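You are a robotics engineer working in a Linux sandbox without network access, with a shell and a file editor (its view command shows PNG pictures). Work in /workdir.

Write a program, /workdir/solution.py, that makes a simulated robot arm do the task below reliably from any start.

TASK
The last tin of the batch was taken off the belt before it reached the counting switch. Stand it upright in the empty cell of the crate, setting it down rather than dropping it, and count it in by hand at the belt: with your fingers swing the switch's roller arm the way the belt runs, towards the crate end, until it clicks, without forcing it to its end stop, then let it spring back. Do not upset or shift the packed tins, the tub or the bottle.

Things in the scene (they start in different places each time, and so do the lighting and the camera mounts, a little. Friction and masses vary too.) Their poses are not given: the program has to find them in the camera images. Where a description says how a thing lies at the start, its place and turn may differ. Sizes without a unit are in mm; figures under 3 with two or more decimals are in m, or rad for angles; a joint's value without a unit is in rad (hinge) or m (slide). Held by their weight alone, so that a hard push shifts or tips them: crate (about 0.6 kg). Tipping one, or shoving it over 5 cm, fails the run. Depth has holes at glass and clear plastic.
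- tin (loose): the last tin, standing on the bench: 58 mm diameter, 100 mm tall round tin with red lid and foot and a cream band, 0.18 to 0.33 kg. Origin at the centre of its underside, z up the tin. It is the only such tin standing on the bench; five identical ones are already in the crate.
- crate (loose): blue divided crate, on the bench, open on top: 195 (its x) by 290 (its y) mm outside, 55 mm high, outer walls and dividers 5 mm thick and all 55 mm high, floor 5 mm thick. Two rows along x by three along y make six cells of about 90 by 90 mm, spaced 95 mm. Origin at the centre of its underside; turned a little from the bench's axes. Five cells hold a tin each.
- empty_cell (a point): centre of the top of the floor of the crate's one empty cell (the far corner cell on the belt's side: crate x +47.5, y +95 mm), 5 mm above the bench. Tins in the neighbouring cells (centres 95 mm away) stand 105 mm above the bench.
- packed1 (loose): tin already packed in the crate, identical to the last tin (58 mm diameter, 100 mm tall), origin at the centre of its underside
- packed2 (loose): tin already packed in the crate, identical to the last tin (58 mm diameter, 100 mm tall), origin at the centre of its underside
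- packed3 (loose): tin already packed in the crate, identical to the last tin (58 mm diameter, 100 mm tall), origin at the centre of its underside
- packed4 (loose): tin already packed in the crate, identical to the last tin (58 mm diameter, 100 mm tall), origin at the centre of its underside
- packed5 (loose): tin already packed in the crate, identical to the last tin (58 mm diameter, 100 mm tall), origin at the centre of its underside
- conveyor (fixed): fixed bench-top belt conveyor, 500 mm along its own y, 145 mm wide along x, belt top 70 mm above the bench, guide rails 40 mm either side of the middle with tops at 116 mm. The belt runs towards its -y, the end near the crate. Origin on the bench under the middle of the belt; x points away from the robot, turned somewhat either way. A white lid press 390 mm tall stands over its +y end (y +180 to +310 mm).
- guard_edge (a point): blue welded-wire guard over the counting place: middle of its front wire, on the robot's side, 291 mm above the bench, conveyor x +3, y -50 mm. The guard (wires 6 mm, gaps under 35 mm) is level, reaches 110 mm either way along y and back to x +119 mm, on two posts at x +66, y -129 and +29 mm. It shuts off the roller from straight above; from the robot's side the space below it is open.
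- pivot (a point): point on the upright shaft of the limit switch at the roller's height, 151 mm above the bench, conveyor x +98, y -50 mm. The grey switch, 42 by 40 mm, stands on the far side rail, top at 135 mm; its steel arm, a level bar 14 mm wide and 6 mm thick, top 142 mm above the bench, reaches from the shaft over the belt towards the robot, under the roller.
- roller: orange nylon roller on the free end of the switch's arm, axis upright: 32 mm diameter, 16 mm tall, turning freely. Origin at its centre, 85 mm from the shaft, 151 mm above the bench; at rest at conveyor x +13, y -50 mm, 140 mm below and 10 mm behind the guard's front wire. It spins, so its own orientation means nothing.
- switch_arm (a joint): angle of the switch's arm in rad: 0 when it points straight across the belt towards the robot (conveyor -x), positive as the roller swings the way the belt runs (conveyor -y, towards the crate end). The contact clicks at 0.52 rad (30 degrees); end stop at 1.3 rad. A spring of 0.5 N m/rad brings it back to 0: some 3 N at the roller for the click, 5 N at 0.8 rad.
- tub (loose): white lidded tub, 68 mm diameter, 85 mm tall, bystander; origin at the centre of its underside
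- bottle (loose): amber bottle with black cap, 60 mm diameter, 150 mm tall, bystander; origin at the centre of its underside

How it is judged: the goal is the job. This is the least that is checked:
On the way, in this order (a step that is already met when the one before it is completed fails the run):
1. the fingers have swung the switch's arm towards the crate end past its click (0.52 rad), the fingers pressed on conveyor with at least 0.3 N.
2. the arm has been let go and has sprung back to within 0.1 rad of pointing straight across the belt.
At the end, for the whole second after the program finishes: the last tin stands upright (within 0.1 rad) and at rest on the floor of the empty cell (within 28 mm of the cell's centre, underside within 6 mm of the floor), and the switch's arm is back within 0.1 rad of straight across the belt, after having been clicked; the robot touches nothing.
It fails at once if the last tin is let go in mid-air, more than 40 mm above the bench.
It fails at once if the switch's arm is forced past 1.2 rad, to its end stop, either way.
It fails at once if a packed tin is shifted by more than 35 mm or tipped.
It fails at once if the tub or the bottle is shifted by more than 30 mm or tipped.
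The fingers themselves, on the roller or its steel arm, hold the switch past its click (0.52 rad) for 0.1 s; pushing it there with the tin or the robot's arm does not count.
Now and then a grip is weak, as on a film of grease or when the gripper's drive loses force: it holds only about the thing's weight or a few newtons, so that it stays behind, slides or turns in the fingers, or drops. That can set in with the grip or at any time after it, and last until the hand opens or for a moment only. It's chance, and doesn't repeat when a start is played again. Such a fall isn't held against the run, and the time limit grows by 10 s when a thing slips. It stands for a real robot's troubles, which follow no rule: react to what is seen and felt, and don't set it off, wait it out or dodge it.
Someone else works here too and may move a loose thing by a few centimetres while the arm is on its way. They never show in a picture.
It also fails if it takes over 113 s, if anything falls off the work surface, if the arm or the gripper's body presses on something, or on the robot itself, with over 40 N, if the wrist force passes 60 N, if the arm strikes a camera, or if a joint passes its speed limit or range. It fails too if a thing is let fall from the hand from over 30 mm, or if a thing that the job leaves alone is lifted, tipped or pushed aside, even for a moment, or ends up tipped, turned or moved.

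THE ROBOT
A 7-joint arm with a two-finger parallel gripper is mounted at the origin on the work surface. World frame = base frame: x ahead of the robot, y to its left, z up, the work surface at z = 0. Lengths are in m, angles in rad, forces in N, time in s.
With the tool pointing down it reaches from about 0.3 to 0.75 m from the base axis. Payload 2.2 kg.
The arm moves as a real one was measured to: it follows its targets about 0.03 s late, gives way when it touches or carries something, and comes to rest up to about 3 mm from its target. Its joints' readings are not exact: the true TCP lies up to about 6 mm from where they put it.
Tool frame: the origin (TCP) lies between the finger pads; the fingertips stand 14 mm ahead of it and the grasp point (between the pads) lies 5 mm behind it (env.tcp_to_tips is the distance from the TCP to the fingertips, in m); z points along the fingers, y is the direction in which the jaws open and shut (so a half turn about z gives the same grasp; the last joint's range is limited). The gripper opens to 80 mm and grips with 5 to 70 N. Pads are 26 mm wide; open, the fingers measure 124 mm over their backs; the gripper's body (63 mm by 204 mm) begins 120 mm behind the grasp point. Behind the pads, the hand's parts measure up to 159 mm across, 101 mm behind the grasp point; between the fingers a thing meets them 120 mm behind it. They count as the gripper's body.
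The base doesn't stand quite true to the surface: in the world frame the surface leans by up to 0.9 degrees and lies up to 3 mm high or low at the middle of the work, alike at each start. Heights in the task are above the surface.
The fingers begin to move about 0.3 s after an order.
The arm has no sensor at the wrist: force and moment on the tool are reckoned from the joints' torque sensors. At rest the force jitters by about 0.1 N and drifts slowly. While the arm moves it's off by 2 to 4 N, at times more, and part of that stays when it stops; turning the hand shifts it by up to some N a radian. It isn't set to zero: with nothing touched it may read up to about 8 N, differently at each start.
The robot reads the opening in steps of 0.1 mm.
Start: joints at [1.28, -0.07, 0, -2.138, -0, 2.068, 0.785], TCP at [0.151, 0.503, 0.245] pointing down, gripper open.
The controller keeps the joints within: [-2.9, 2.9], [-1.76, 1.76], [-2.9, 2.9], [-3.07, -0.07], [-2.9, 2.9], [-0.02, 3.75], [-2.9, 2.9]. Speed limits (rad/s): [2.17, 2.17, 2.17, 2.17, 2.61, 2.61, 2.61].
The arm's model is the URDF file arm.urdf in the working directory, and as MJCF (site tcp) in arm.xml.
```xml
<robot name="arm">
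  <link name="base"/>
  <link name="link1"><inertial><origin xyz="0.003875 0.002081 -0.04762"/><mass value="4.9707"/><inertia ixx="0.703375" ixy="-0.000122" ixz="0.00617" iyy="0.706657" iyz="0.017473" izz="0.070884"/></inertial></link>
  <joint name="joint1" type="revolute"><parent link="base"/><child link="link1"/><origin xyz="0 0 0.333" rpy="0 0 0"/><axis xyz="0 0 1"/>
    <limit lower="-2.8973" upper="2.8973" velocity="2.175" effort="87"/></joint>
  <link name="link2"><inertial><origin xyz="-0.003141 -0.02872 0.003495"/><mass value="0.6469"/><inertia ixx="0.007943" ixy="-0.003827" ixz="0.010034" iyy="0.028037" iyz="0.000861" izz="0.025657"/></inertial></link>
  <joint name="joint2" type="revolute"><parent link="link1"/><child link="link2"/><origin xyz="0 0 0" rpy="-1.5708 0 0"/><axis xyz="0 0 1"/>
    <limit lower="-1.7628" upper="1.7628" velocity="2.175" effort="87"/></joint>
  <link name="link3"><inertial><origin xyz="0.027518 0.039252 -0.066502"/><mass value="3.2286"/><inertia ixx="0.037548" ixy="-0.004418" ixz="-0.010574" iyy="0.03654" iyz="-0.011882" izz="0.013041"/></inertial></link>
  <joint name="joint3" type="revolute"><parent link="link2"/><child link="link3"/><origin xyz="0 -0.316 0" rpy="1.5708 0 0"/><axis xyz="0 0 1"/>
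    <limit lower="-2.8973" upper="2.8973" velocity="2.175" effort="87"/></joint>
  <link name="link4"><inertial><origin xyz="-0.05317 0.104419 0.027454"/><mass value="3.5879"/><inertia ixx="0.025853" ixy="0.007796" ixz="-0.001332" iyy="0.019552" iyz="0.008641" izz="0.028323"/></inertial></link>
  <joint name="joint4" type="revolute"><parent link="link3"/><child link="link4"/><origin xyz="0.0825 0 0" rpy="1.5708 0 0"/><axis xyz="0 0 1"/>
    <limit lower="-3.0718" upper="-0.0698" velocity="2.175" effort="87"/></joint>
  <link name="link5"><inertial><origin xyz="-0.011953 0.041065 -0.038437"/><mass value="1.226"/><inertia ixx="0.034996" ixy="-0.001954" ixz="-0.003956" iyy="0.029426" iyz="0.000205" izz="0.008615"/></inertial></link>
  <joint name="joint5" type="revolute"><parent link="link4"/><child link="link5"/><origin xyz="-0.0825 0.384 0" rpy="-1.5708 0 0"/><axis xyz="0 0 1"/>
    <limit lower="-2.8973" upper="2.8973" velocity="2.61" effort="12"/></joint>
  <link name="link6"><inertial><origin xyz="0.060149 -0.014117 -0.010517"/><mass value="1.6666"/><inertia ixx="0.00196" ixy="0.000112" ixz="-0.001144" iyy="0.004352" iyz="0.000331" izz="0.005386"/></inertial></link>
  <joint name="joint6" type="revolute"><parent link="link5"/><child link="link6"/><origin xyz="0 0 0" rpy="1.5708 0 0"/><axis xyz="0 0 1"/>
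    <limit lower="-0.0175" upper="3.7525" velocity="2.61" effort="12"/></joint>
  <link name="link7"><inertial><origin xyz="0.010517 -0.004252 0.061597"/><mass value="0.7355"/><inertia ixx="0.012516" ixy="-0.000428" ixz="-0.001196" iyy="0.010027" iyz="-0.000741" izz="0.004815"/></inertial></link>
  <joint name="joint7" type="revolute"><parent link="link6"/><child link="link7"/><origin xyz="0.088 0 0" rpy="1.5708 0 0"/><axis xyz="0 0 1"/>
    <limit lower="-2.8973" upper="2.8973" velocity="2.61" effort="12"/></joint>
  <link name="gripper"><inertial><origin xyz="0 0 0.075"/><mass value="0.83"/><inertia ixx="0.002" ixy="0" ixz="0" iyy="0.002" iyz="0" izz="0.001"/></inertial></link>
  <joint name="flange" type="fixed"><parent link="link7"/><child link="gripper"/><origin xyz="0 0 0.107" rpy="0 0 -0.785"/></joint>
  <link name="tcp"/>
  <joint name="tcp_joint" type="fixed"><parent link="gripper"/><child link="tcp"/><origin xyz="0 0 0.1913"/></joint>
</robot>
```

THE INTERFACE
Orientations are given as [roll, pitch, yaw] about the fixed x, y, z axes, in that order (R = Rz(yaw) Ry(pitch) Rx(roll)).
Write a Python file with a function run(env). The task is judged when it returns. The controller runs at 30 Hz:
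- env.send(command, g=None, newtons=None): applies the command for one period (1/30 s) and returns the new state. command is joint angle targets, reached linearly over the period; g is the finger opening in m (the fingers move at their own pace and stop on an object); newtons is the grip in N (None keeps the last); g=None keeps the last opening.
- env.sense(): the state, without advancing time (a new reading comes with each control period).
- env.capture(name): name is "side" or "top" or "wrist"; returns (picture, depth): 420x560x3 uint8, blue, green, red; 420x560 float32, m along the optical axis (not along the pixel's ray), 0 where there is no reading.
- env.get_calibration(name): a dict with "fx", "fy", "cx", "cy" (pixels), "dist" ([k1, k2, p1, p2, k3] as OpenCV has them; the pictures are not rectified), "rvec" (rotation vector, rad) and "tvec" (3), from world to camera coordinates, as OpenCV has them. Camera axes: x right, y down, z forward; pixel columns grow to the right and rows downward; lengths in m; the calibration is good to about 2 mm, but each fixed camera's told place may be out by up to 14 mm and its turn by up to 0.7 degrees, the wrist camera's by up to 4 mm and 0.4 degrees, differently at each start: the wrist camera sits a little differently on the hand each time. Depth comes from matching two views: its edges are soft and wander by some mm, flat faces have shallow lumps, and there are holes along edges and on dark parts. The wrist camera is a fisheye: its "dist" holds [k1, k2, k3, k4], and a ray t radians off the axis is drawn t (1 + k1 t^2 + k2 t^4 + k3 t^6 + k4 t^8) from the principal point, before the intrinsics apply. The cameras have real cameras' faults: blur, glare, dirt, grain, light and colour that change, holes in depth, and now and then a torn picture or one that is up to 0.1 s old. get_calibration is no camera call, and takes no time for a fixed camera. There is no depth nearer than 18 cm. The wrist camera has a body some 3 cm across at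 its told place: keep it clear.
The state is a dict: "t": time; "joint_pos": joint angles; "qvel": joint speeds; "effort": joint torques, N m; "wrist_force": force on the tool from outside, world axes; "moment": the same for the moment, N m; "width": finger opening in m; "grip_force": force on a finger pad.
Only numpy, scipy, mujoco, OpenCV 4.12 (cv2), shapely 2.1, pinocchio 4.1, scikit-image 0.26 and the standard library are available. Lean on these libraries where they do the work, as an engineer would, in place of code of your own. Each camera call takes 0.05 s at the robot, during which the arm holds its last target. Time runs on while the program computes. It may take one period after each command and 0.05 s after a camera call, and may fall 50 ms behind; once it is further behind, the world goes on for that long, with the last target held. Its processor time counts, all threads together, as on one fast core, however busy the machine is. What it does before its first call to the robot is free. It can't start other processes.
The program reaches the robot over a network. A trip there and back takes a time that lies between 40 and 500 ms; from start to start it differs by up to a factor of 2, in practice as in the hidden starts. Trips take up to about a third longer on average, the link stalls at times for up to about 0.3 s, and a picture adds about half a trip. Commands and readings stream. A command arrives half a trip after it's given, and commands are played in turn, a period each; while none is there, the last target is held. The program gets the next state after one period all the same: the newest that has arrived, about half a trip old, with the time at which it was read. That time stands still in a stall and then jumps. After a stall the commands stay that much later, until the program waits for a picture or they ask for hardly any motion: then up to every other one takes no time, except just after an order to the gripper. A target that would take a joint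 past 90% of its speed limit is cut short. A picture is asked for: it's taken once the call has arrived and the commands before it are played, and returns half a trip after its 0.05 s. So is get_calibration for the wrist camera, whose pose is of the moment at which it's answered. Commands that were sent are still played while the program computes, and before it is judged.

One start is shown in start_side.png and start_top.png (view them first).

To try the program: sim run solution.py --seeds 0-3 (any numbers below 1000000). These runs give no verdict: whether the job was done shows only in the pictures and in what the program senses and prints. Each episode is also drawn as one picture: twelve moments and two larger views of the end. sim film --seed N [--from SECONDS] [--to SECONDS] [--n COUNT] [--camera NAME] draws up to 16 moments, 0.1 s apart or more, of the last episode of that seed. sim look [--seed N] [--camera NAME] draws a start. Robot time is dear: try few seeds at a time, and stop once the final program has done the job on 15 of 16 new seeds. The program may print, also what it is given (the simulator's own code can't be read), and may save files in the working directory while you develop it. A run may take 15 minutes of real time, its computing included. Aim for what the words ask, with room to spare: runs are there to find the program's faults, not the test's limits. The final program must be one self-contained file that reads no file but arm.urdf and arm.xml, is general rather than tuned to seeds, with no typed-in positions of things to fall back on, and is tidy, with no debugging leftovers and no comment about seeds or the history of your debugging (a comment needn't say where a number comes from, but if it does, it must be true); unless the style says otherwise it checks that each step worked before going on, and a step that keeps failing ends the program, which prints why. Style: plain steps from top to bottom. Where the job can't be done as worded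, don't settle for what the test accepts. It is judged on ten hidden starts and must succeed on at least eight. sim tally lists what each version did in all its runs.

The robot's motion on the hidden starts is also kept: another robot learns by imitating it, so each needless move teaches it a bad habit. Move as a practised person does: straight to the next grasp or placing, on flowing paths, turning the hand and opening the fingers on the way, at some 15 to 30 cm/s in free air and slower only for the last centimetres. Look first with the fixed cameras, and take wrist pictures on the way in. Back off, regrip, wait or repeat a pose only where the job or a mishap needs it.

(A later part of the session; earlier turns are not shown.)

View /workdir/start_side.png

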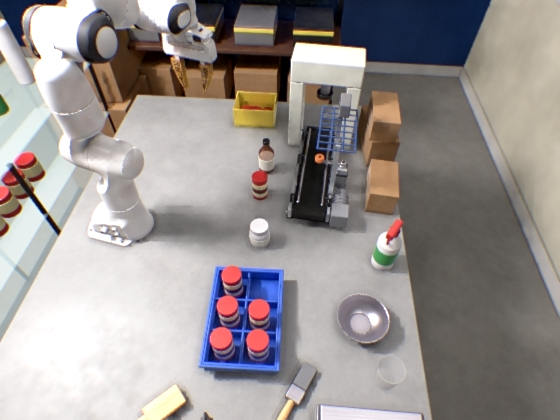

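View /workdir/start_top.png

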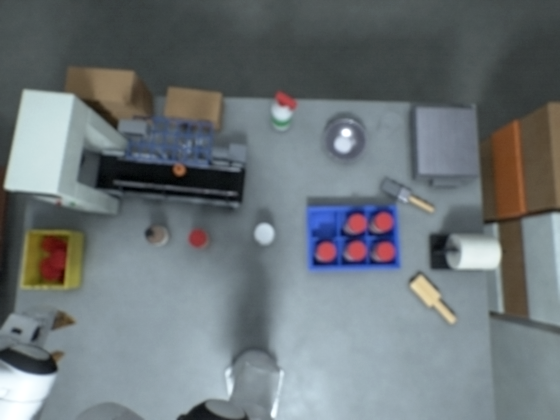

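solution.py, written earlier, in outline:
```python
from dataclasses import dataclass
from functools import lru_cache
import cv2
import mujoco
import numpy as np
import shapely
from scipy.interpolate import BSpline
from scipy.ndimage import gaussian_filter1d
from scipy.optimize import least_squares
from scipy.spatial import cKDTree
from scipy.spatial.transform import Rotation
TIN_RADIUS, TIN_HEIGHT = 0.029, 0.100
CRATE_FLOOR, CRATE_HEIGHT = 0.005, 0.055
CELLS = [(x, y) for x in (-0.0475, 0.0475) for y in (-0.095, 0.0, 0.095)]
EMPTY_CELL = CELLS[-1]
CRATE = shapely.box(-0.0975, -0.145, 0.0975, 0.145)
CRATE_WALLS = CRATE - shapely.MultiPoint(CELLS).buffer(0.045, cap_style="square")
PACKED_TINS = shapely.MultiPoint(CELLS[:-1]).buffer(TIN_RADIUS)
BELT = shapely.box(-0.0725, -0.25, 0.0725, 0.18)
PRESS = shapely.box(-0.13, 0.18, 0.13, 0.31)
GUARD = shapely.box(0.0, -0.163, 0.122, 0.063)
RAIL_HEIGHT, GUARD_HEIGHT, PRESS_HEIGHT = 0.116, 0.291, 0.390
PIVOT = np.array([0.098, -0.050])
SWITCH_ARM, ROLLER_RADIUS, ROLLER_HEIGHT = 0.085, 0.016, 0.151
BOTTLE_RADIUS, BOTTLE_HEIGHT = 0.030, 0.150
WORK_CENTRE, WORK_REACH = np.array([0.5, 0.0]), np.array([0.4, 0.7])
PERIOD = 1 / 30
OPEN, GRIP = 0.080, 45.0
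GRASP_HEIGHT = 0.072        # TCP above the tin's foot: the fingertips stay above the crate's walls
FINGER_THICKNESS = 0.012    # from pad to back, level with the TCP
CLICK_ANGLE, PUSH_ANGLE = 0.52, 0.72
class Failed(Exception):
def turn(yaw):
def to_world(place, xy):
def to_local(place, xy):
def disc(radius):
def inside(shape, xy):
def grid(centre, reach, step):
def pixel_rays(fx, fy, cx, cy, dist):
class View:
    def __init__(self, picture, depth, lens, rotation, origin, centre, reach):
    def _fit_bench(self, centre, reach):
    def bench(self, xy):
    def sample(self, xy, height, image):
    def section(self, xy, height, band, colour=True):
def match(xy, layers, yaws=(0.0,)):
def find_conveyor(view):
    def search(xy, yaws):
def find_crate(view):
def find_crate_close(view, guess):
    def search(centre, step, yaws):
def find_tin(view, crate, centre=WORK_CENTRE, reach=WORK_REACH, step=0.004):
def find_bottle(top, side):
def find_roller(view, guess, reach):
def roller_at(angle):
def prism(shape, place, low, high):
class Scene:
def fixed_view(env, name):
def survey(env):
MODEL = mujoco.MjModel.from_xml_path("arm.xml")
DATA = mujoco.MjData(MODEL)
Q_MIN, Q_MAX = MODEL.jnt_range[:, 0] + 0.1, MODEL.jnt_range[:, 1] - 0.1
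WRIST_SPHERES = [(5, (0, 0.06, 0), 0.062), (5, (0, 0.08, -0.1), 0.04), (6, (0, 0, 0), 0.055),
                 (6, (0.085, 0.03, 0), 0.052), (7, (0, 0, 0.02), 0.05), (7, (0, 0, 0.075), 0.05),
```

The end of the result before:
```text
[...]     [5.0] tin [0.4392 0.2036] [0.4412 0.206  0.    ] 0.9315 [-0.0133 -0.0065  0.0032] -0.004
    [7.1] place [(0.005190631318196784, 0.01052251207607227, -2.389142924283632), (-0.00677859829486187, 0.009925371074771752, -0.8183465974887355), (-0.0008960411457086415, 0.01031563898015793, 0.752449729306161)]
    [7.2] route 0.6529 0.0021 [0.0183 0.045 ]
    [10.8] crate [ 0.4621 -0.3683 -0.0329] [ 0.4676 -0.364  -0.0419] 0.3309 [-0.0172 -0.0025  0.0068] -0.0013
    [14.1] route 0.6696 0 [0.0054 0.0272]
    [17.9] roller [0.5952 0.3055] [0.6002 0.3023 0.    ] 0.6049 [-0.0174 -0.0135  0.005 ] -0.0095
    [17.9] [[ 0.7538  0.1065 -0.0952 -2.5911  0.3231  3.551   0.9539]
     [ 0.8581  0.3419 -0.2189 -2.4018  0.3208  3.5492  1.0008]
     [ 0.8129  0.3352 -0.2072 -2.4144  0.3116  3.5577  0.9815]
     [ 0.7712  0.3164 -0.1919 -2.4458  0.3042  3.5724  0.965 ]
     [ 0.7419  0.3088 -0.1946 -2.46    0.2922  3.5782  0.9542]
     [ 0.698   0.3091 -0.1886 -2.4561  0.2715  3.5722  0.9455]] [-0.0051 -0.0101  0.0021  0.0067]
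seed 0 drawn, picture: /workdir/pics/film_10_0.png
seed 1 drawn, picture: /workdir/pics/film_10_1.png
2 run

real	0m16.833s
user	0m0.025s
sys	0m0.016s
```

```bash
cd /workdir; cat > w.py <<'E'
import sys,pickle,cv2,numpy as np
rows=[]
for s in sys.argv[1:]:
    log,pics,cal=pickle.load(open(f'data/r{s}.pkl','rb'))
    rows+=[p[1] for p in pics[2:]]
    while len(rows)%3: rows.append(rows[0]*0)
cv2.imwrite('pics/w.png',np.vstack([np.hstack(rows[i:i+3]) for i in range(0,len(rows),3)]))
E
cat > l.py <<'E'
import sys,pickle
from solution import *
np.set_printoptions(precision=1,suppress=True,linewidth=170,floatmode='fixed')
log,pics,cal=pickle.load(open(f'data/r{sys.argv[1]}.pkl','rb'))
a,b,k=float(sys.argv[2]),float(sys.argv[3]),int(sys.argv[4])
for c,g,s in [x for x in log if a<=x[2]['t']<=b][::k]:
    print('%.2f'%s['t'],forward(c)[0]*1e3,forward(s['joint_pos'])[0]*1e3,s['wrist_force'],g,'w %.1f f %.1f'%(s['width']*1e3,s['grip_force']))
E
python3 w.py 0 1; python3 l.py 0 5 25 4
```

View /workdir/pics/w.png

View /workdir/pics/film_10_1.png

```text
5.03 [516.7 -39.5 153.8] [459.5  44.6 217.4] [ 7.0 -3.1 -1.5] 0.08 w 80.1 f 0.0
5.16 [516.7 -39.6 152.0] [481.3  16.6 206.4] [ 5.5 -3.8 -2.0] 0.08 w 80.1 f 0.0
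6.16 [516.7 -39.6 152.0] [517.0 -39.8 151.1] [ 8.0 -3.8 -3.4] None w 80.1 f 0.0
6.25 [516.3 -39.2 149.4] [517.0 -39.7 151.1] [ 7.9 -3.9 -3.4] None w 80.1 f 0.0
6.44 [514.8 -37.4 135.8] [517.0 -39.8 151.1] [ 7.9 -3.8 -3.5] None w 80.1 f 0.0
6.58 [514.2 -36.6 115.0] [517.0 -39.7 151.1] [ 7.9 -3.9 -3.5] None w 80.1 f 0.0
6.67 [514.4 -36.6  95.0] [517.0 -39.7 151.1] [ 7.9 -3.8 -3.3] None w 80.1 f 0.0
6.83 [514.3 -36.6  82.1] [516.6 -39.7 150.8] [ 7.6 -3.7 -3.3] None w 80.1 f 0.0
6.97 [514.0 -36.6  72.0] [514.3 -39.3 145.5] [ 6.9 -4.6 -0.8] None w 80.1 f 0.0
7.12 [513.8 -36.6  68.3] [512.0 -36.9 119.6] [ 7.0 -2.8 -0.8] None w 80.1 f 0.0
7.22 [513.8 -36.6  68.2] [512.6 -36.8 102.9] [ 8.2 -2.9 -3.8] 0.0 w 80.1 f 0.0
7.37 [513.8 -36.6  68.2] [513.5 -36.9  84.3] [ 7.8 -4.4 -3.1] 0.0 w 80.1 f 0.0
7.49 [513.8 -36.6  68.2] [513.3 -36.8  76.1] [ 9.0 -4.1 -2.3] 0.0 w 80.1 f 0.0
7.64 [513.8 -36.6  68.2] [512.9 -36.8  67.5] [ 9.3 -2.9 -4.1] 0.0 w 80.1 f 0.0
7.71 [513.8 -36.6  68.2] [513.1 -36.8  66.3] [ 9.2 -2.9 -4.1] 0.0 w 80.1 f 0.0
7.92 [513.8 -36.6  68.2] [513.7 -36.8  67.1] [ 9.5 -2.6 -3.3] 0.0 w 80.1 f 0.0
8.05 [513.8 -36.6  68.2] [513.7 -36.9  67.1] [ 9.7 -2.7 -3.3] 0.0 w 77.2 f 0.0
8.16 [513.8 -36.6  68.2] [513.7 -36.9  67.1] [ 9.8 -2.9 -3.1] 0.0 w 67.5 f 0.0
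8.32 [513.8 -36.6  68.2] [513.7 -36.8  67.1] [ 9.4 -3.4 -2.4] 0.0 w 55.4 f 45.0
8.45 [514.0 -36.6  69.6] [513.7 -36.8  67.1] [ 9.4 -2.9 -2.2] None w 55.4 f 45.0
8.57 [515.2 -36.9  80.1] [513.7 -36.9  67.1] [ 9.5 -2.9 -2.4] None w 55.4 f 45.0
8.71 [517.3 -38.9 104.7] [513.7 -36.8  67.1] [ 9.5 -3.1 -2.5] None w 55.4 f 45.0
8.84 [519.7 -46.4 139.1] [513.7 -36.8  67.1] [ 9.5 -3.1 -2.3] None w 55.4 f 45.0
8.97 [523.7 -65.8 169.2] [513.8 -36.9  67.2] [ 9.5 -3.2 -3.5] None w 55.4 f 45.0
9.06 [531.5 -98.2 182.9] [513.7 -36.9  67.6] [ 8.3 -3.4 -7.0] None w 55.4 f 45.0
9.24 [ 540.6 -133.3  191.5] [517.2 -37.3  88.7] [ 7.6 -3.5 -7.6] None w 55.4 f 45.0
9.38 [ 548.7 -168.5  199.7] [520.2 -41.9 127.1] [ 8.0 -2.7 -8.0] None w 55.4 f 45.0
9.50 [ 554.1 -198.1  206.4] [521.6 -54.0 159.2] [ 8.0 -0.8 -6.0] None w 55.4 f 45.0
9.64 [ 556.5 -214.7  209.9] [526.6 -85.0 182.1] [ 7.1 -3.4 -3.2] None w 55.4 f 45.0
9.79 [ 557.1 -219.1  210.9] [ 536.6 -128.1  186.5] [ 5.9 -1.5 -6.8] None w 55.4 f 45.0
9.92 [ 557.1 -219.3  210.9] [ 546.0 -160.3  193.4] [ 6.9 -0.9 -4.3] None w 55.4 f 45.0
10.86 [ 557.0 -219.1  209.7] [ 556.8 -219.7  208.1] [ 4.5  0.4 -5.3] None w 55.4 f 45.0
10.95 [ 556.2 -218.1  199.0] [ 556.8 -219.7  208.1] [ 4.4  0.5 -5.5] None w 55.4 f 45.0
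11.13 [ 555.4 -217.1  177.3] [ 556.8 -219.7  208.1] [ 4.4  0.2 -5.8] None w 55.4 f 45.0
11.30 [ 555.3 -217.0  153.3] [ 556.8 -219.7  208.1] [ 4.2  0.4 -5.8] None w 55.4 f 45.0
11.41 [ 555.4 -217.0  129.3] [ 556.8 -219.7  208.0] [ 4.4  0.2 -5.7] None w 55.4 f 45.0
11.56 [ 555.5 -217.1  105.5] [ 554.6 -218.7  201.5] [ 4.3  1.0 -3.2] None w 55.4 f 45.0
11.69 [ 555.4 -217.0   86.9] [ 553.3 -217.4  178.6] [ 4.7 -0.0 -4.3] None w 55.4 f 45.0
11.81 [ 555.2 -217.0   79.6] [ 553.3 -217.3  154.1] [ 4.7  0.6 -7.2] None w 55.4 f 45.0
11.96 [ 555.1 -216.9   75.6] [ 553.7 -217.4  128.8] [ 5.7  0.6 -6.2] None w 55.4 f 45.0
12.09 [ 555.0 -216.9   71.8] [ 553.4 -217.2  105.3] [ 4.6  0.7 -4.5] None w 55.4 f 45.0
12.22 [ 554.9 -216.8   69.8] [ 553.6 -217.3   83.2] [ 4.3  1.2 -7.2] None w 55.4 f 45.0
12.33 [ 554.9 -216.8   69.6] [ 554.1 -217.5   75.5] [ 3.4  2.0 -6.0] None w 55.4 f 45.0
12.47 [ 554.9 -216.8   69.6] [ 554.2 -217.5   75.2] [ 3.3  1.7 -4.4] None w 55.4 f 45.0
12.60 [ 554.9 -216.8   69.6] [ 553.8 -217.5   72.6] [1.7 3.2 2.1] None w 55.4 f 45.0
12.76 [ 554.9 -216.8   69.6] [ 553.9 -217.5   72.6] [3.0 1.5 3.8] None w 55.4 f 45.0
12.88 [ 554.9 -216.8   69.6] [ 553.9 -217.5   72.6] [3.2 1.6 4.0] None w 55.4 f 45.0
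13.00 [ 554.9 -216.8   69.6] [ 553.9 -217.5   72.5] [3.3 1.5 3.8] None w 55.4 f 45.0
13.10 [ 554.9 -216.8   69.6] [ 553.9 -217.5   72.6] [3.3 1.5 3.7] 0.076 w 55.4 f 45.0
13.29 [ 554.9 -216.8   69.6] [ 553.9 -217.5   72.6] [3.2 1.4 3.9] 0.076 w 55.4 f 45.0
13.40 [ 554.9 -216.8   69.6] [ 554.0 -217.5   72.6] [3.1 1.3 3.9] 0.076 w 55.4 f 45.0
13.53 [ 554.9 -216.8   69.6] [ 553.9 -217.5   72.6] [3.2 1.4 3.8] 0.076 w 55.4 f 45.0
13.68 [ 554.9 -216.8   69.6] [ 553.9 -217.5   72.6] [3.2 1.5 3.9] 0.076 w 55.4 f 45.0
13.82 [ 554.9 -216.8   69.6] [ 554.0 -217.5   72.4] [3.9 0.2 1.8] 0.076 w 57.2 f 4.1
13.97 [ 554.9 -216.8   69.6] [ 554.1 -217.5   68.6] [ 2.2  1.7 -2.2] 0.076 w 70.3 f 0.0
14.10 [ 555.1 -216.9   71.1] [ 554.4 -217.7   68.5] [ 2.7  1.9 -1.6] None w 75.6 f 0.0
14.19 [ 556.1 -216.9   81.6] [ 554.5 -217.7   68.5] [ 2.9  1.7 -1.8] None w 75.9 f 0.0
14.34 [ 557.9 -214.0  106.1] [ 554.5 -217.7   68.5] [ 2.5  1.8 -1.8] None w 76.0 f 0.0
14.47 [ 558.7 -202.1  139.2] [ 554.5 -217.7   68.5] [ 2.7  1.6 -1.8] None w 76.0 f 0.0
14.62 [ 557.3 -178.8  167.7] [ 555.4 -218.0   70.2] [ 3.2  0.5 -4.2] 0.0 w 76.0 f 0.0
14.76 [ 553.1 -147.0  185.9] [ 557.5 -218.5   82.9] [ 4.7 -0.2 -6.6] 0.0 w 76.0 f 0.0
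14.89 [ 545.7 -111.6  194.1] [ 559.9 -215.5  111.0] [ 5.8 -0.6 -2.8] 0.0 w 76.0 f 0.0
15.02 [536.2 -75.6 195.4] [ 561.8 -205.2  139.4] [ 6.0 -1.5 -4.2] 0.0 w 76.0 f 0.0
15.14 [530.2 -38.9 193.2] [ 561.5 -181.8  170.0] [ 4.2 -1.5 -2.1] 0.0 w 76.0 f 0.0
15.29 [528.3  -1.8 190.4] [ 555.1 -142.9  190.9] [ 6.7  0.4 -1.2] 0.0 w 76.0 f 0.0
15.42 [528.5  35.4 188.0] [ 548.8 -119.3  193.5] [ 4.5 -1.8 -2.4] 0.0 w 72.6 f 0.0
15.55 [529.2  72.7 186.7] [542.0 -84.7 195.8] [ 5.7 -2.1 -2.6] 0.0 w 60.3 f 0.0
15.68 [529.3 110.0 186.5] [531.6 -45.9 195.7] [ 5.0  0.8 -0.6] 0.0 w 47.8 f 0.0
15.72 [527.9 147.3 187.3] [529.7 -35.0 194.7] [ 5.7  0.5 -0.8] 0.0 w 43.6 f 0.0
15.88 [524.5 184.5 188.7] [528.8   6.6 189.3] [ 5.5 -0.2 -0.8] 0.0 w 27.8 f 0.0
16.09 [519.1 219.4 190.6] [529.3  68.1 187.1] [ 4.9 -0.1  0.2] 0.0 w 6.2 f 0.0
16.19 [514.0 243.3 192.1] [528.6  95.5 187.7] [ 7.0 -3.0  1.2] 0.0 w 0.7 f 0.0
16.33 [511.5 253.2 192.8] [527.9 135.3 187.6] [ 4.2 -1.7  3.3] 0.0 w 0.4 f 0.0
16.47 [511.0 255.2 192.9] [525.5 172.5 188.7] [ 6.8 -3.3  2.6] 0.0 w 0.4 f 0.0
17.47 [511.1 255.3 192.8] [511.0 254.3 192.6] [ 5.9 -6.0  3.9] None w 0.4 f 0.0
17.59 [514.0 256.7 189.1] [511.1 254.3 192.6] [ 5.9 -5.6  3.7] None w 0.4 f 0.0
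17.68 [523.0 260.7 176.7] [511.1 254.3 192.6] [ 5.8 -5.9  3.6] None w 0.4 f 0.0
17.86 [533.9 264.1 160.4] [511.1 254.3 192.6] [ 5.8 -5.6  3.5] None w 0.4 f 0.0
18.01 [544.7 263.5 145.4] [511.0 254.3 192.4] [ 6.1 -5.6  4.3] None w 0.4 f 0.0
18.07 [551.9 256.1 141.4] [511.1 254.3 191.1] [ 5.8 -4.4  4.9] None w 0.4 f 0.0
18.20 [556.6 248.0 141.4] [515.8 256.9 183.0] [ 2.9 -5.2  4.0] None w 0.4 f 0.0
18.38 [560.8 239.7 141.3] [531.9 263.1 159.0] [ 5.0 -2.9  4.8] None w 0.4 f 0.0
18.49 [565.7 231.7 141.2] [541.6 263.8 144.9] [ 6.4 -2.4  4.0] None w 0.4 f 0.0
18.61 [571.4 224.4 141.1] [548.2 260.8 139.6] [ 4.6 -2.6  2.2] None w 0.4 f 0.0
18.77 [577.9 217.8 141.1] [555.1 249.9 140.8] [ 5.0 -2.3  2.7] None w 0.4 f 0.2
18.91 [585.0 211.7 141.0] [558.2 242.6 140.7] [ 6.9 -4.3  3.4] None w 0.4 f 0.4
19.06 [591.2 206.6 141.0] [562.7 233.3 140.8] [ 5.6 -3.4  2.8] None w 0.4 f 0.6
19.19 [592.6 205.5 140.9] [567.6 226.1 140.7] [ 1.9 -0.4  2.8] None w 0.4 f 0.9
20.87 [592.6 205.5 140.9] [590.4 208.0 140.3] [2.6 0.1 4.9] None w 0.4 f 1.9
20.99 [590.5 207.2 141.0] [590.4 208.0 140.3] [2.7 0.0 4.9] None w 0.4 f 1.9
21.11 [581.1 215.1 141.1] [590.4 208.0 140.3] [ 2.6 -0.2  5.0] None w 0.4 f 1.9
21.21 [569.9 226.4 141.2] [590.4 208.0 140.3] [ 2.5 -0.0  4.9] None w 0.4 f 1.9
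21.39 [561.0 239.6 141.3] [590.4 208.0 140.3] [ 2.6 -0.1  5.1] None w 0.4 f 1.9
21.53 [553.3 253.6 141.4] [589.5 209.0 139.9] [ 3.2 -0.9  5.3] None w 0.4 f 2.0
21.63 [544.2 263.7 145.9] [584.3 215.0 140.0] [ 4.5 -2.3  2.9] None w 0.4 f 1.6
21.80 [535.1 264.4 158.4] [567.6 230.3 140.3] [ 4.8 -1.7  5.1] None w 0.4 f 0.8
21.94 [526.4 262.0 171.6] [559.3 242.9 140.4] [ 5.1 -2.8  4.9] None w 0.4 f 0.3
21.99 [517.7 258.4 184.1] [557.0 247.8 140.4] [ 4.9 -3.4  4.1] None w 0.4 f 0.0
22.10 [512.0 255.7 191.7] [550.9 259.1 140.2] [ 5.3 -3.9  3.3] None w 0.4 f 0.0
22.15 [511.0 255.2 192.9] [547.7 263.7 141.1] [ 6.0 -2.5  2.2] None w 0.4 f 0.0
```

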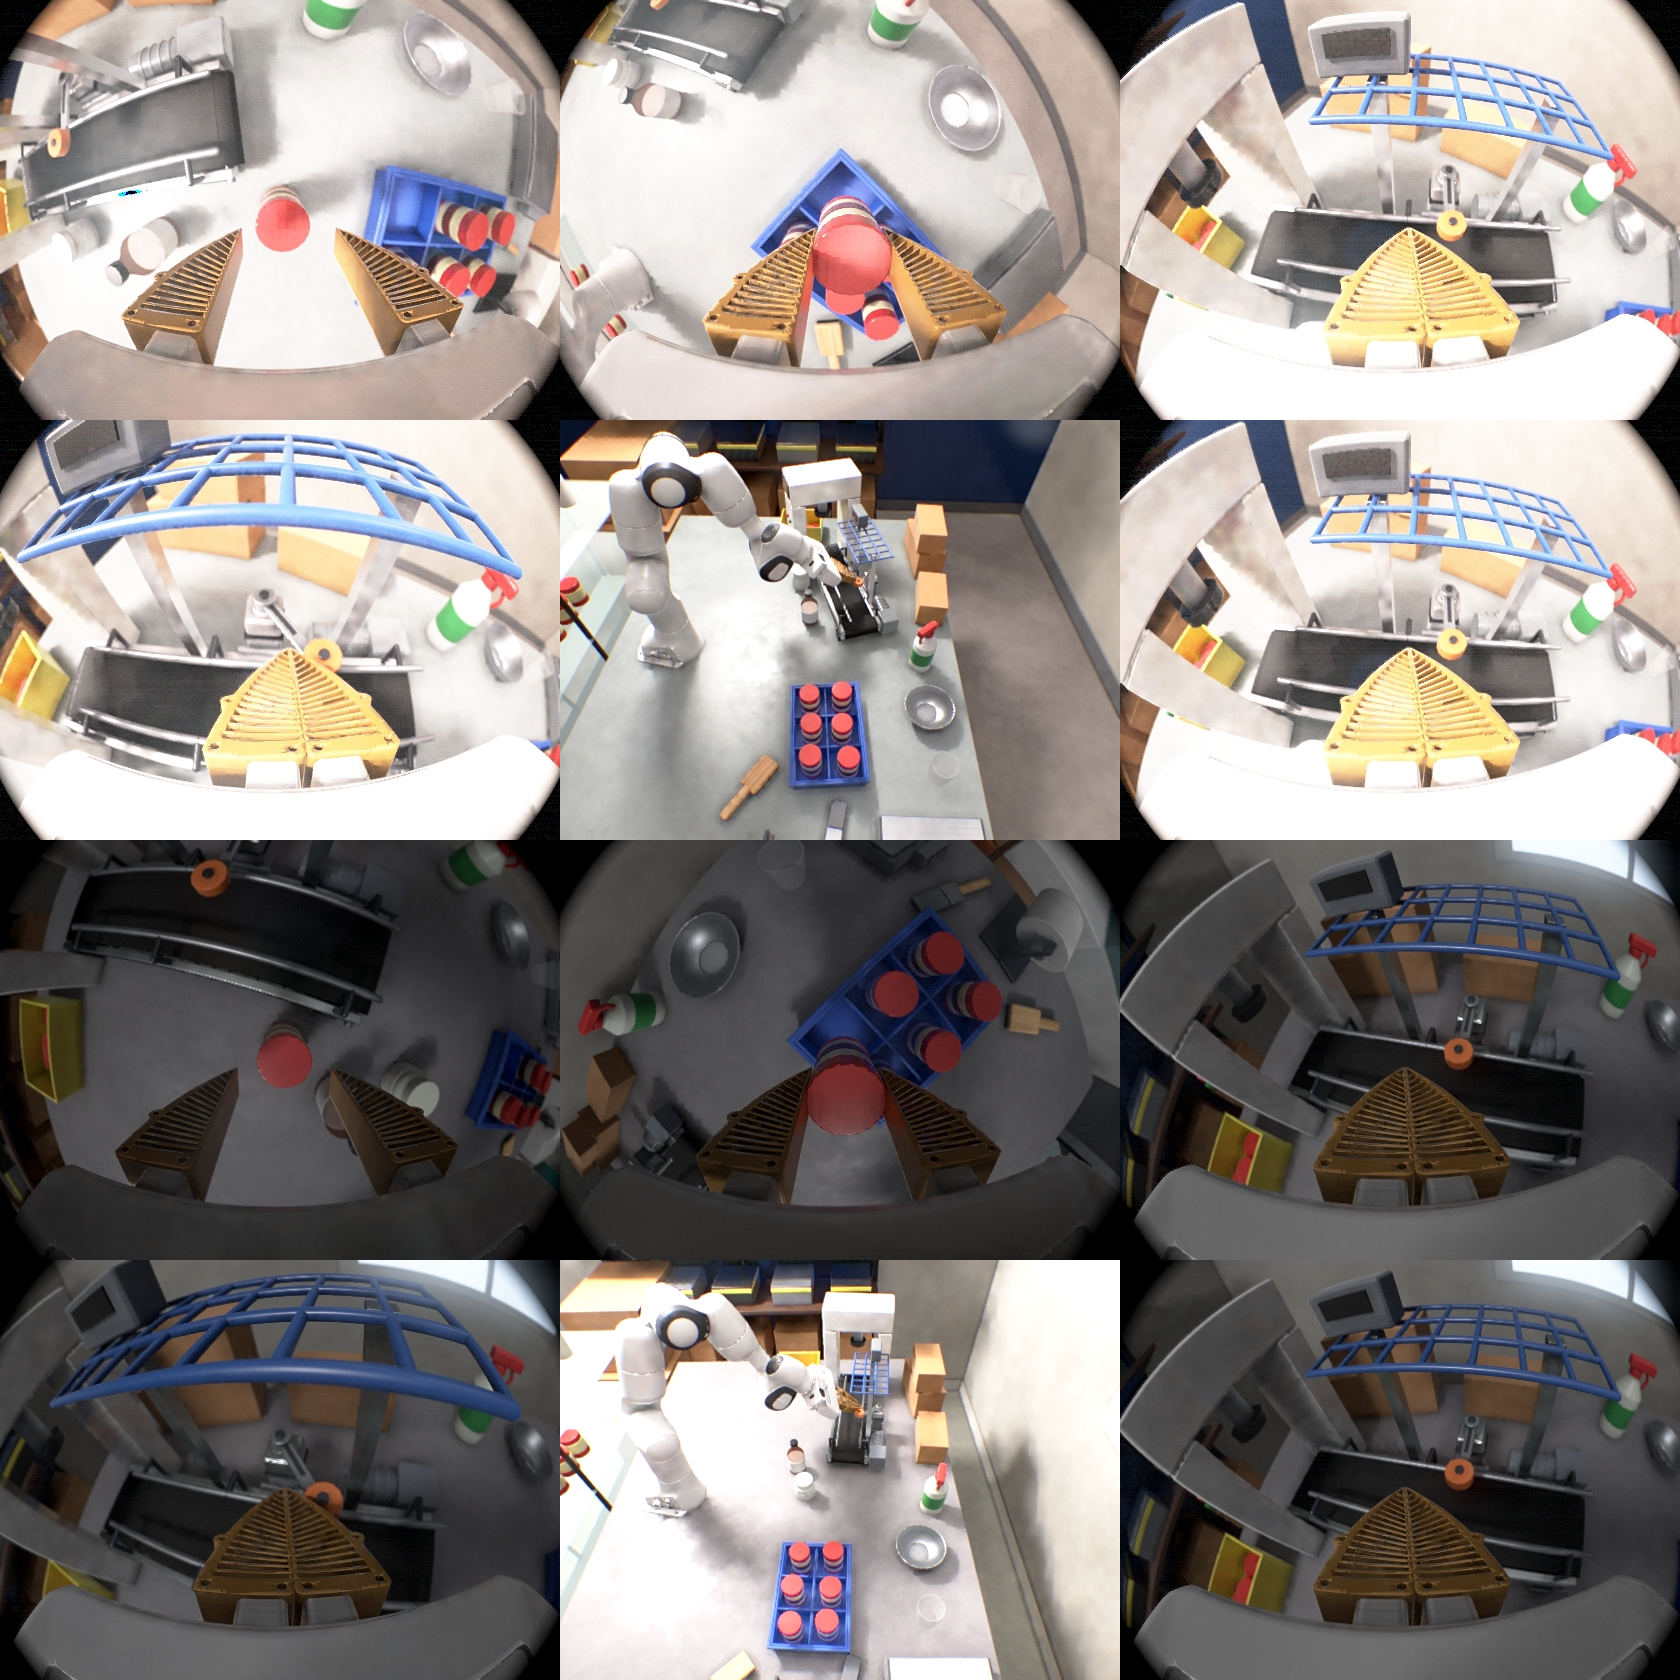

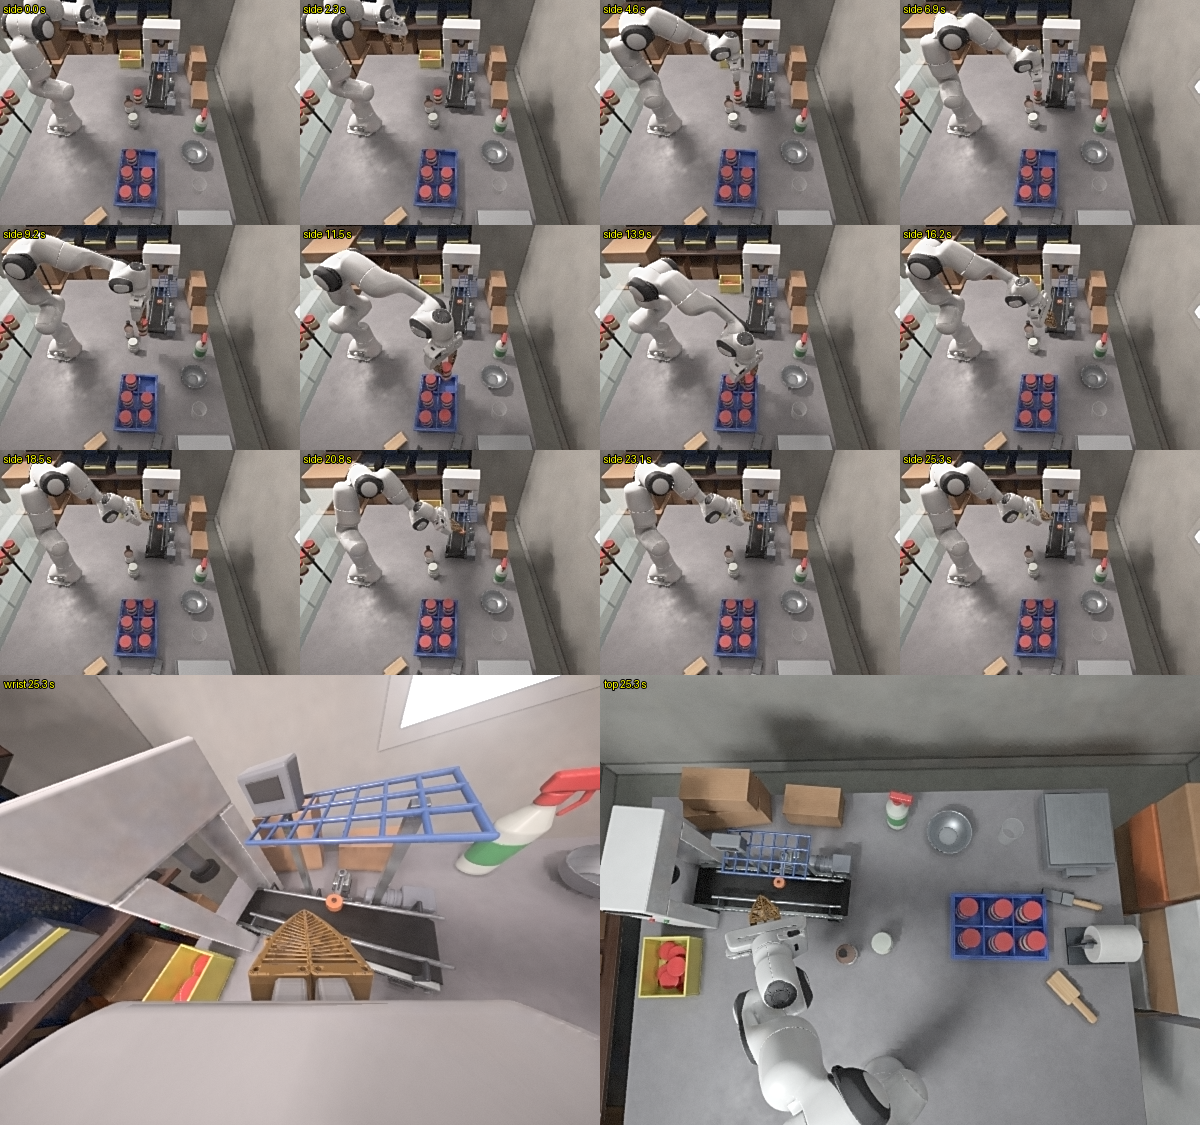

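```bash
cd /workdir; cat > off.py <<'E'
import pickle,sys
from solution import *
np.set_printoptions(precision=4,suppress=True,linewidth=170,legacy='1.25')
def load(s):
    log,pics,cal=pickle.load(open(f'data/r{s}.pkl','rb'))
    lens,st=cal['wrist'];p,r=forward(st['joint_pos']);C=cv2.Rodrigues(lens['rvec'])[0].T
    cr,cp=r.T@C,r.T@(-C@lens['tvec']-p);V=[]
    for n,im,d,st in pics:
        p,r=forward(st['joint_pos'])
        if n=='wrist': v=View(im,d,lens,r@cr,p+r@cp,p[:2],(.22,.22))
        else:
            c=cal[n][0];R=cv2.Rodrigues(c['rvec'])[0].T;v=View(im,d,c,R,-R@c['tvec'],WORK_CENTRE,WORK_REACH)
        v.im,v.st,v.name,v.p,v.r=im,st,n,p,r;V.append(v)
    return V,log
def ortho(v,xy,h): return np.dstack([v.sample(xy,h,v.im[...,k]) for k in range(3)]).astype('u1')
def heat(x,a,b):
    o=cv2.applyColorMap(np.clip((np.nan_to_num(x)-a)/(b-a)*255,0,255).astype('u1'),cv2.COLORMAP_TURBO);o[np.isnan(x)]=0;return o
E
cat > t3.py <<'E'
from off import *
rows=[]
for s in (0,1):
    V,log=load(s)
    v=V[3];xy=grid(v.p[:2]+[-.04,-.08],.2,.001)
    r=[ortho(v,xy,.055),heat(v.sample(xy,.055,v.height),0,.11)]
    v=V[2];xy=grid(v.p[:2],.2,.001);xy=v.p[:2]+(xy-v.p[:2])*.4
    r+=[ortho(v,xy,.1),heat(v.sample(xy,.1,v.height),0.05,.11)];rows.append(np.hstack(r))
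    print('lid',np.nanmedian(v.height[v.red&(abs(v.height-.1)<.008)]))
    c=find_roller(V[4],V[4].p[:2]+[.055,-.03],.03)[0][:2];print(c);r=[]
    for v in (V[4],V[5]):
        xy=c+grid(0,.2,.001)*.6
        r+=[ortho(v,xy,.159),heat(v.sample(xy,.159,v.height),0.05,.17)]
        print(v.plane,v.bench(c),'belt',np.nanmedian(v.height[(abs(v.height-.07)<.012)&(np.linalg.norm(v.points[...,:2]-c,axis=-1)<.1)]),'roller',np.nanpercentile(v.height[(abs(v.height-.155)<.015)&(np.linalg.norm(v.points[...,:2]-c,axis=-1)<.012)],[25,50,75]))
    rows.append(np.hstack(r))
cv2.imwrite('pics/z.png',np.vstack(rows))
E
python3 t3.py 2>&1 | grep -v -i warn
```

View /workdir/pics/z.png

```text
lid 0.10038956039495094
[0.5679 0.2275]
[-0.016  -0.005   0.0005] -0.009678509593984681 belt 0.06991447311015699 roller [0.1586 0.1591 0.1599]
[-0.0149 -0.004   0.0001] -0.009323538432579484 belt 0.07023808572145857 roller [0.1516 0.1516 0.1516]
lid 0.09984288409622197
[0.5989 0.3021]
[-0.0124 -0.0089  0.0017] -0.00838318536250891 belt 0.06970401595676472 roller [0.1582 0.1588 0.1596]
[-0.0121 -0.0084  0.0016] -0.00813619156418972 belt 0.0698902249067056 roller [0.1447 0.1481 0.1515]
```

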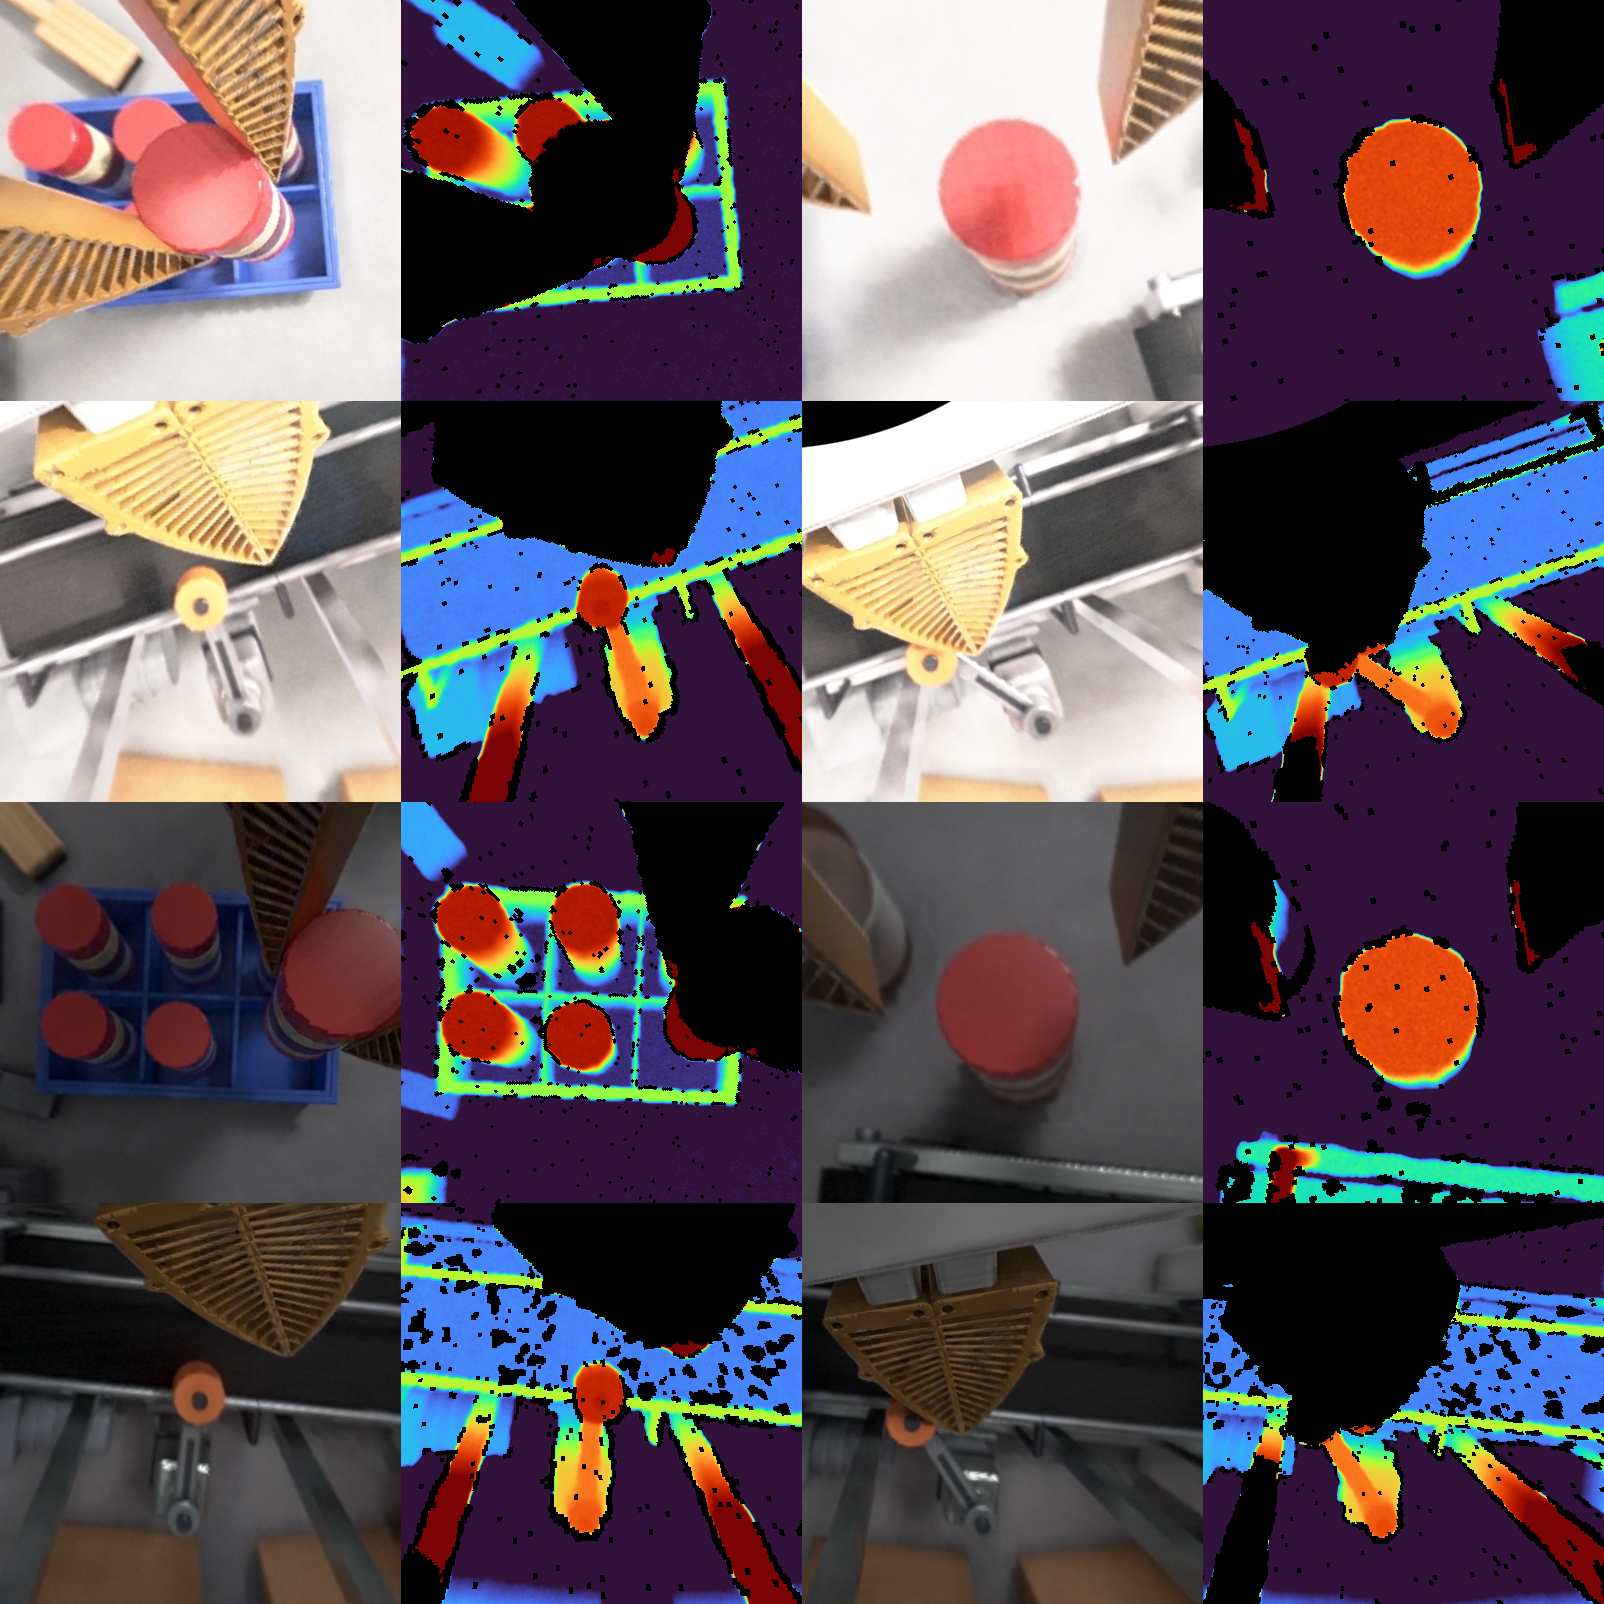

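```bash
cd /workdir; cat > t4.py <<'E'
from off import *
for s,c in ((0,[0.5164,-0.3156,0.0911]),(1,[0.4676,-0.364,-0.0419])):
    V,log=load(s);v=V[2] if s==0 else V[3]
    cell=to_world(np.array(c),CELLS[4] if s==0 else CELLS[3]);xy=grid(cell,.05,.001)
    t=match(xy,[(v.section(xy,.105,.006),disc(.029),.01)])[0][:2]
    d=v.origin[:2]-t;d/=np.linalg.norm(d);p=(t+.029*d)[None,None]
    for h in range(104,0,-4): print(h,ortho(v,p,h/1e3+.005).ravel(),v.sample(p,h/1e3+.005,v.red).ravel(),end=' | ')
    print()
V,log=load(0);v=V[2];t=np.array([0.5138,-0.0366]);d=v.origin[:2]-t;d/=np.linalg.norm(d);p=(t+.028*d)[None,None]
for h in range(104,-4,-4): print(h,ortho(v,p,h/1e3).ravel(),v.sample(p,h/1e3,v.red).ravel(),end=' | ')
o=[]
for s in (0,1):
    v=load(s)[0][3];a=v.im[170:330,210:370];b=a.copy();b[(v.red&~(v.height<.13))[170:330,210:370]]=(0,255,0);o+=[a,b]
cv2.imwrite('pics/z.png',cv2.resize(np.hstack(o),None,fx=2.5,fy=2.5))
E
python3 t4.py
```

View /workdir/pics/z.png

```text
104 [ 89  87 203] [1.] | 100 [ 73  69 168] [1.] | 96 [ 81  70 166] [1.] | 92 [ 85  72 168] [1.] | 88 [ 88  76 169] [1.] | 84 [109 115 176] [0.75] | 80 [165 194 217] [0.] | 76 [169 203 217] [0.] | 72 [171 205 219] [0.] | 68 [177 211 226] [0.] | 64 [164 189 214] [0.] | 60 [ 92 102 143] [1.] | 56 [ 63  63 111] [1.] | 52 [ 64  64 109] [1.] | 48 [ 65  66 105] [1.] | 44 [ 75  81 109] [0.0273] | 40 [141 161 179] [0.] | 36 [172 200 213] [0.] | 32 [170 192 204] [0.] | 28 [182 178 181] [0.] | 24 [213 163 150] [0.] | 20 [233 149 123] [0.] | 16 [222 119  87] [0.] | 12 [213 105  67] [0.] | 8 [218 106  65] [0.] | 4 [218 107  66] [0.] | 
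104 [17 11 58] [1.] | 100 [20 11 49] [1.] | 96 [24 13 47] [1.] | 92 [24 13 46] [1.] | 88 [24 18 45] [1.] | 84 [49 50 66] [0.8359] | 80 [47 51 59] [0.0439] | 76 [45 51 55] [0.] | 72 [44 49 51] [0.] | 68 [45 48 51] [0.] | 64 [32 29 34] [0.] | 60 [25 17 22] [0.] | 56 [24 12 17] [0.] | 52 [25 10 14] [0.] | 48 [26 10 12] [0.] | 44 [37 21 20] [0.] | 40 [50 34 31] [0.] | 36 [51 36 33] [0.] | 32 [51 33 32] [0.] | 28 [48 27 28] [0.] | 24 [40 18 21] [0.] | 20 [34 12 17] [0.] | 16 [35 14 19] [0.0146] | 12 [30 10 12] [0.] | 8 [27  6  5] [0.] | 4 [27  3  0] [0.] | 
104 [116 117 227] [1.] | 100 [128 129 220] [1.] | 96 [136 139 213] [1.] | 92 [142 148 207] [0.8438] | 88 [151 162 208] [0.0938] | 84 [167 184 217] [0.] | 80 [183 204 228] [0.] | 76 [195 218 235] [0.] | 72 [184 206 224] [0.] | 68 [159 176 197] [0.] | 64 [130 144 166] [0.] | 60 [127 139 162] [0.] | 56 [131 142 165] [0.] | 52 [141 155 176] [0.] | 48 [160 175 198] [0.] | 44 [182 199 222] [0.] | 40 [180 196 226] [0.] | 36 [175 191 227] [0.] | 32 [160 174 214] [0.] | 28 [147 159 203] [0.] | 24 [151 159 200] [0.] | 20 [155 160 199] [0.] | 16 [174 178 210] [0.] | 12 [192 195 220] [0.] | 8 [201 205 224] [0.] | 4 [209 213 227] [0.] | 0 [214 218 228] [0.] |
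```

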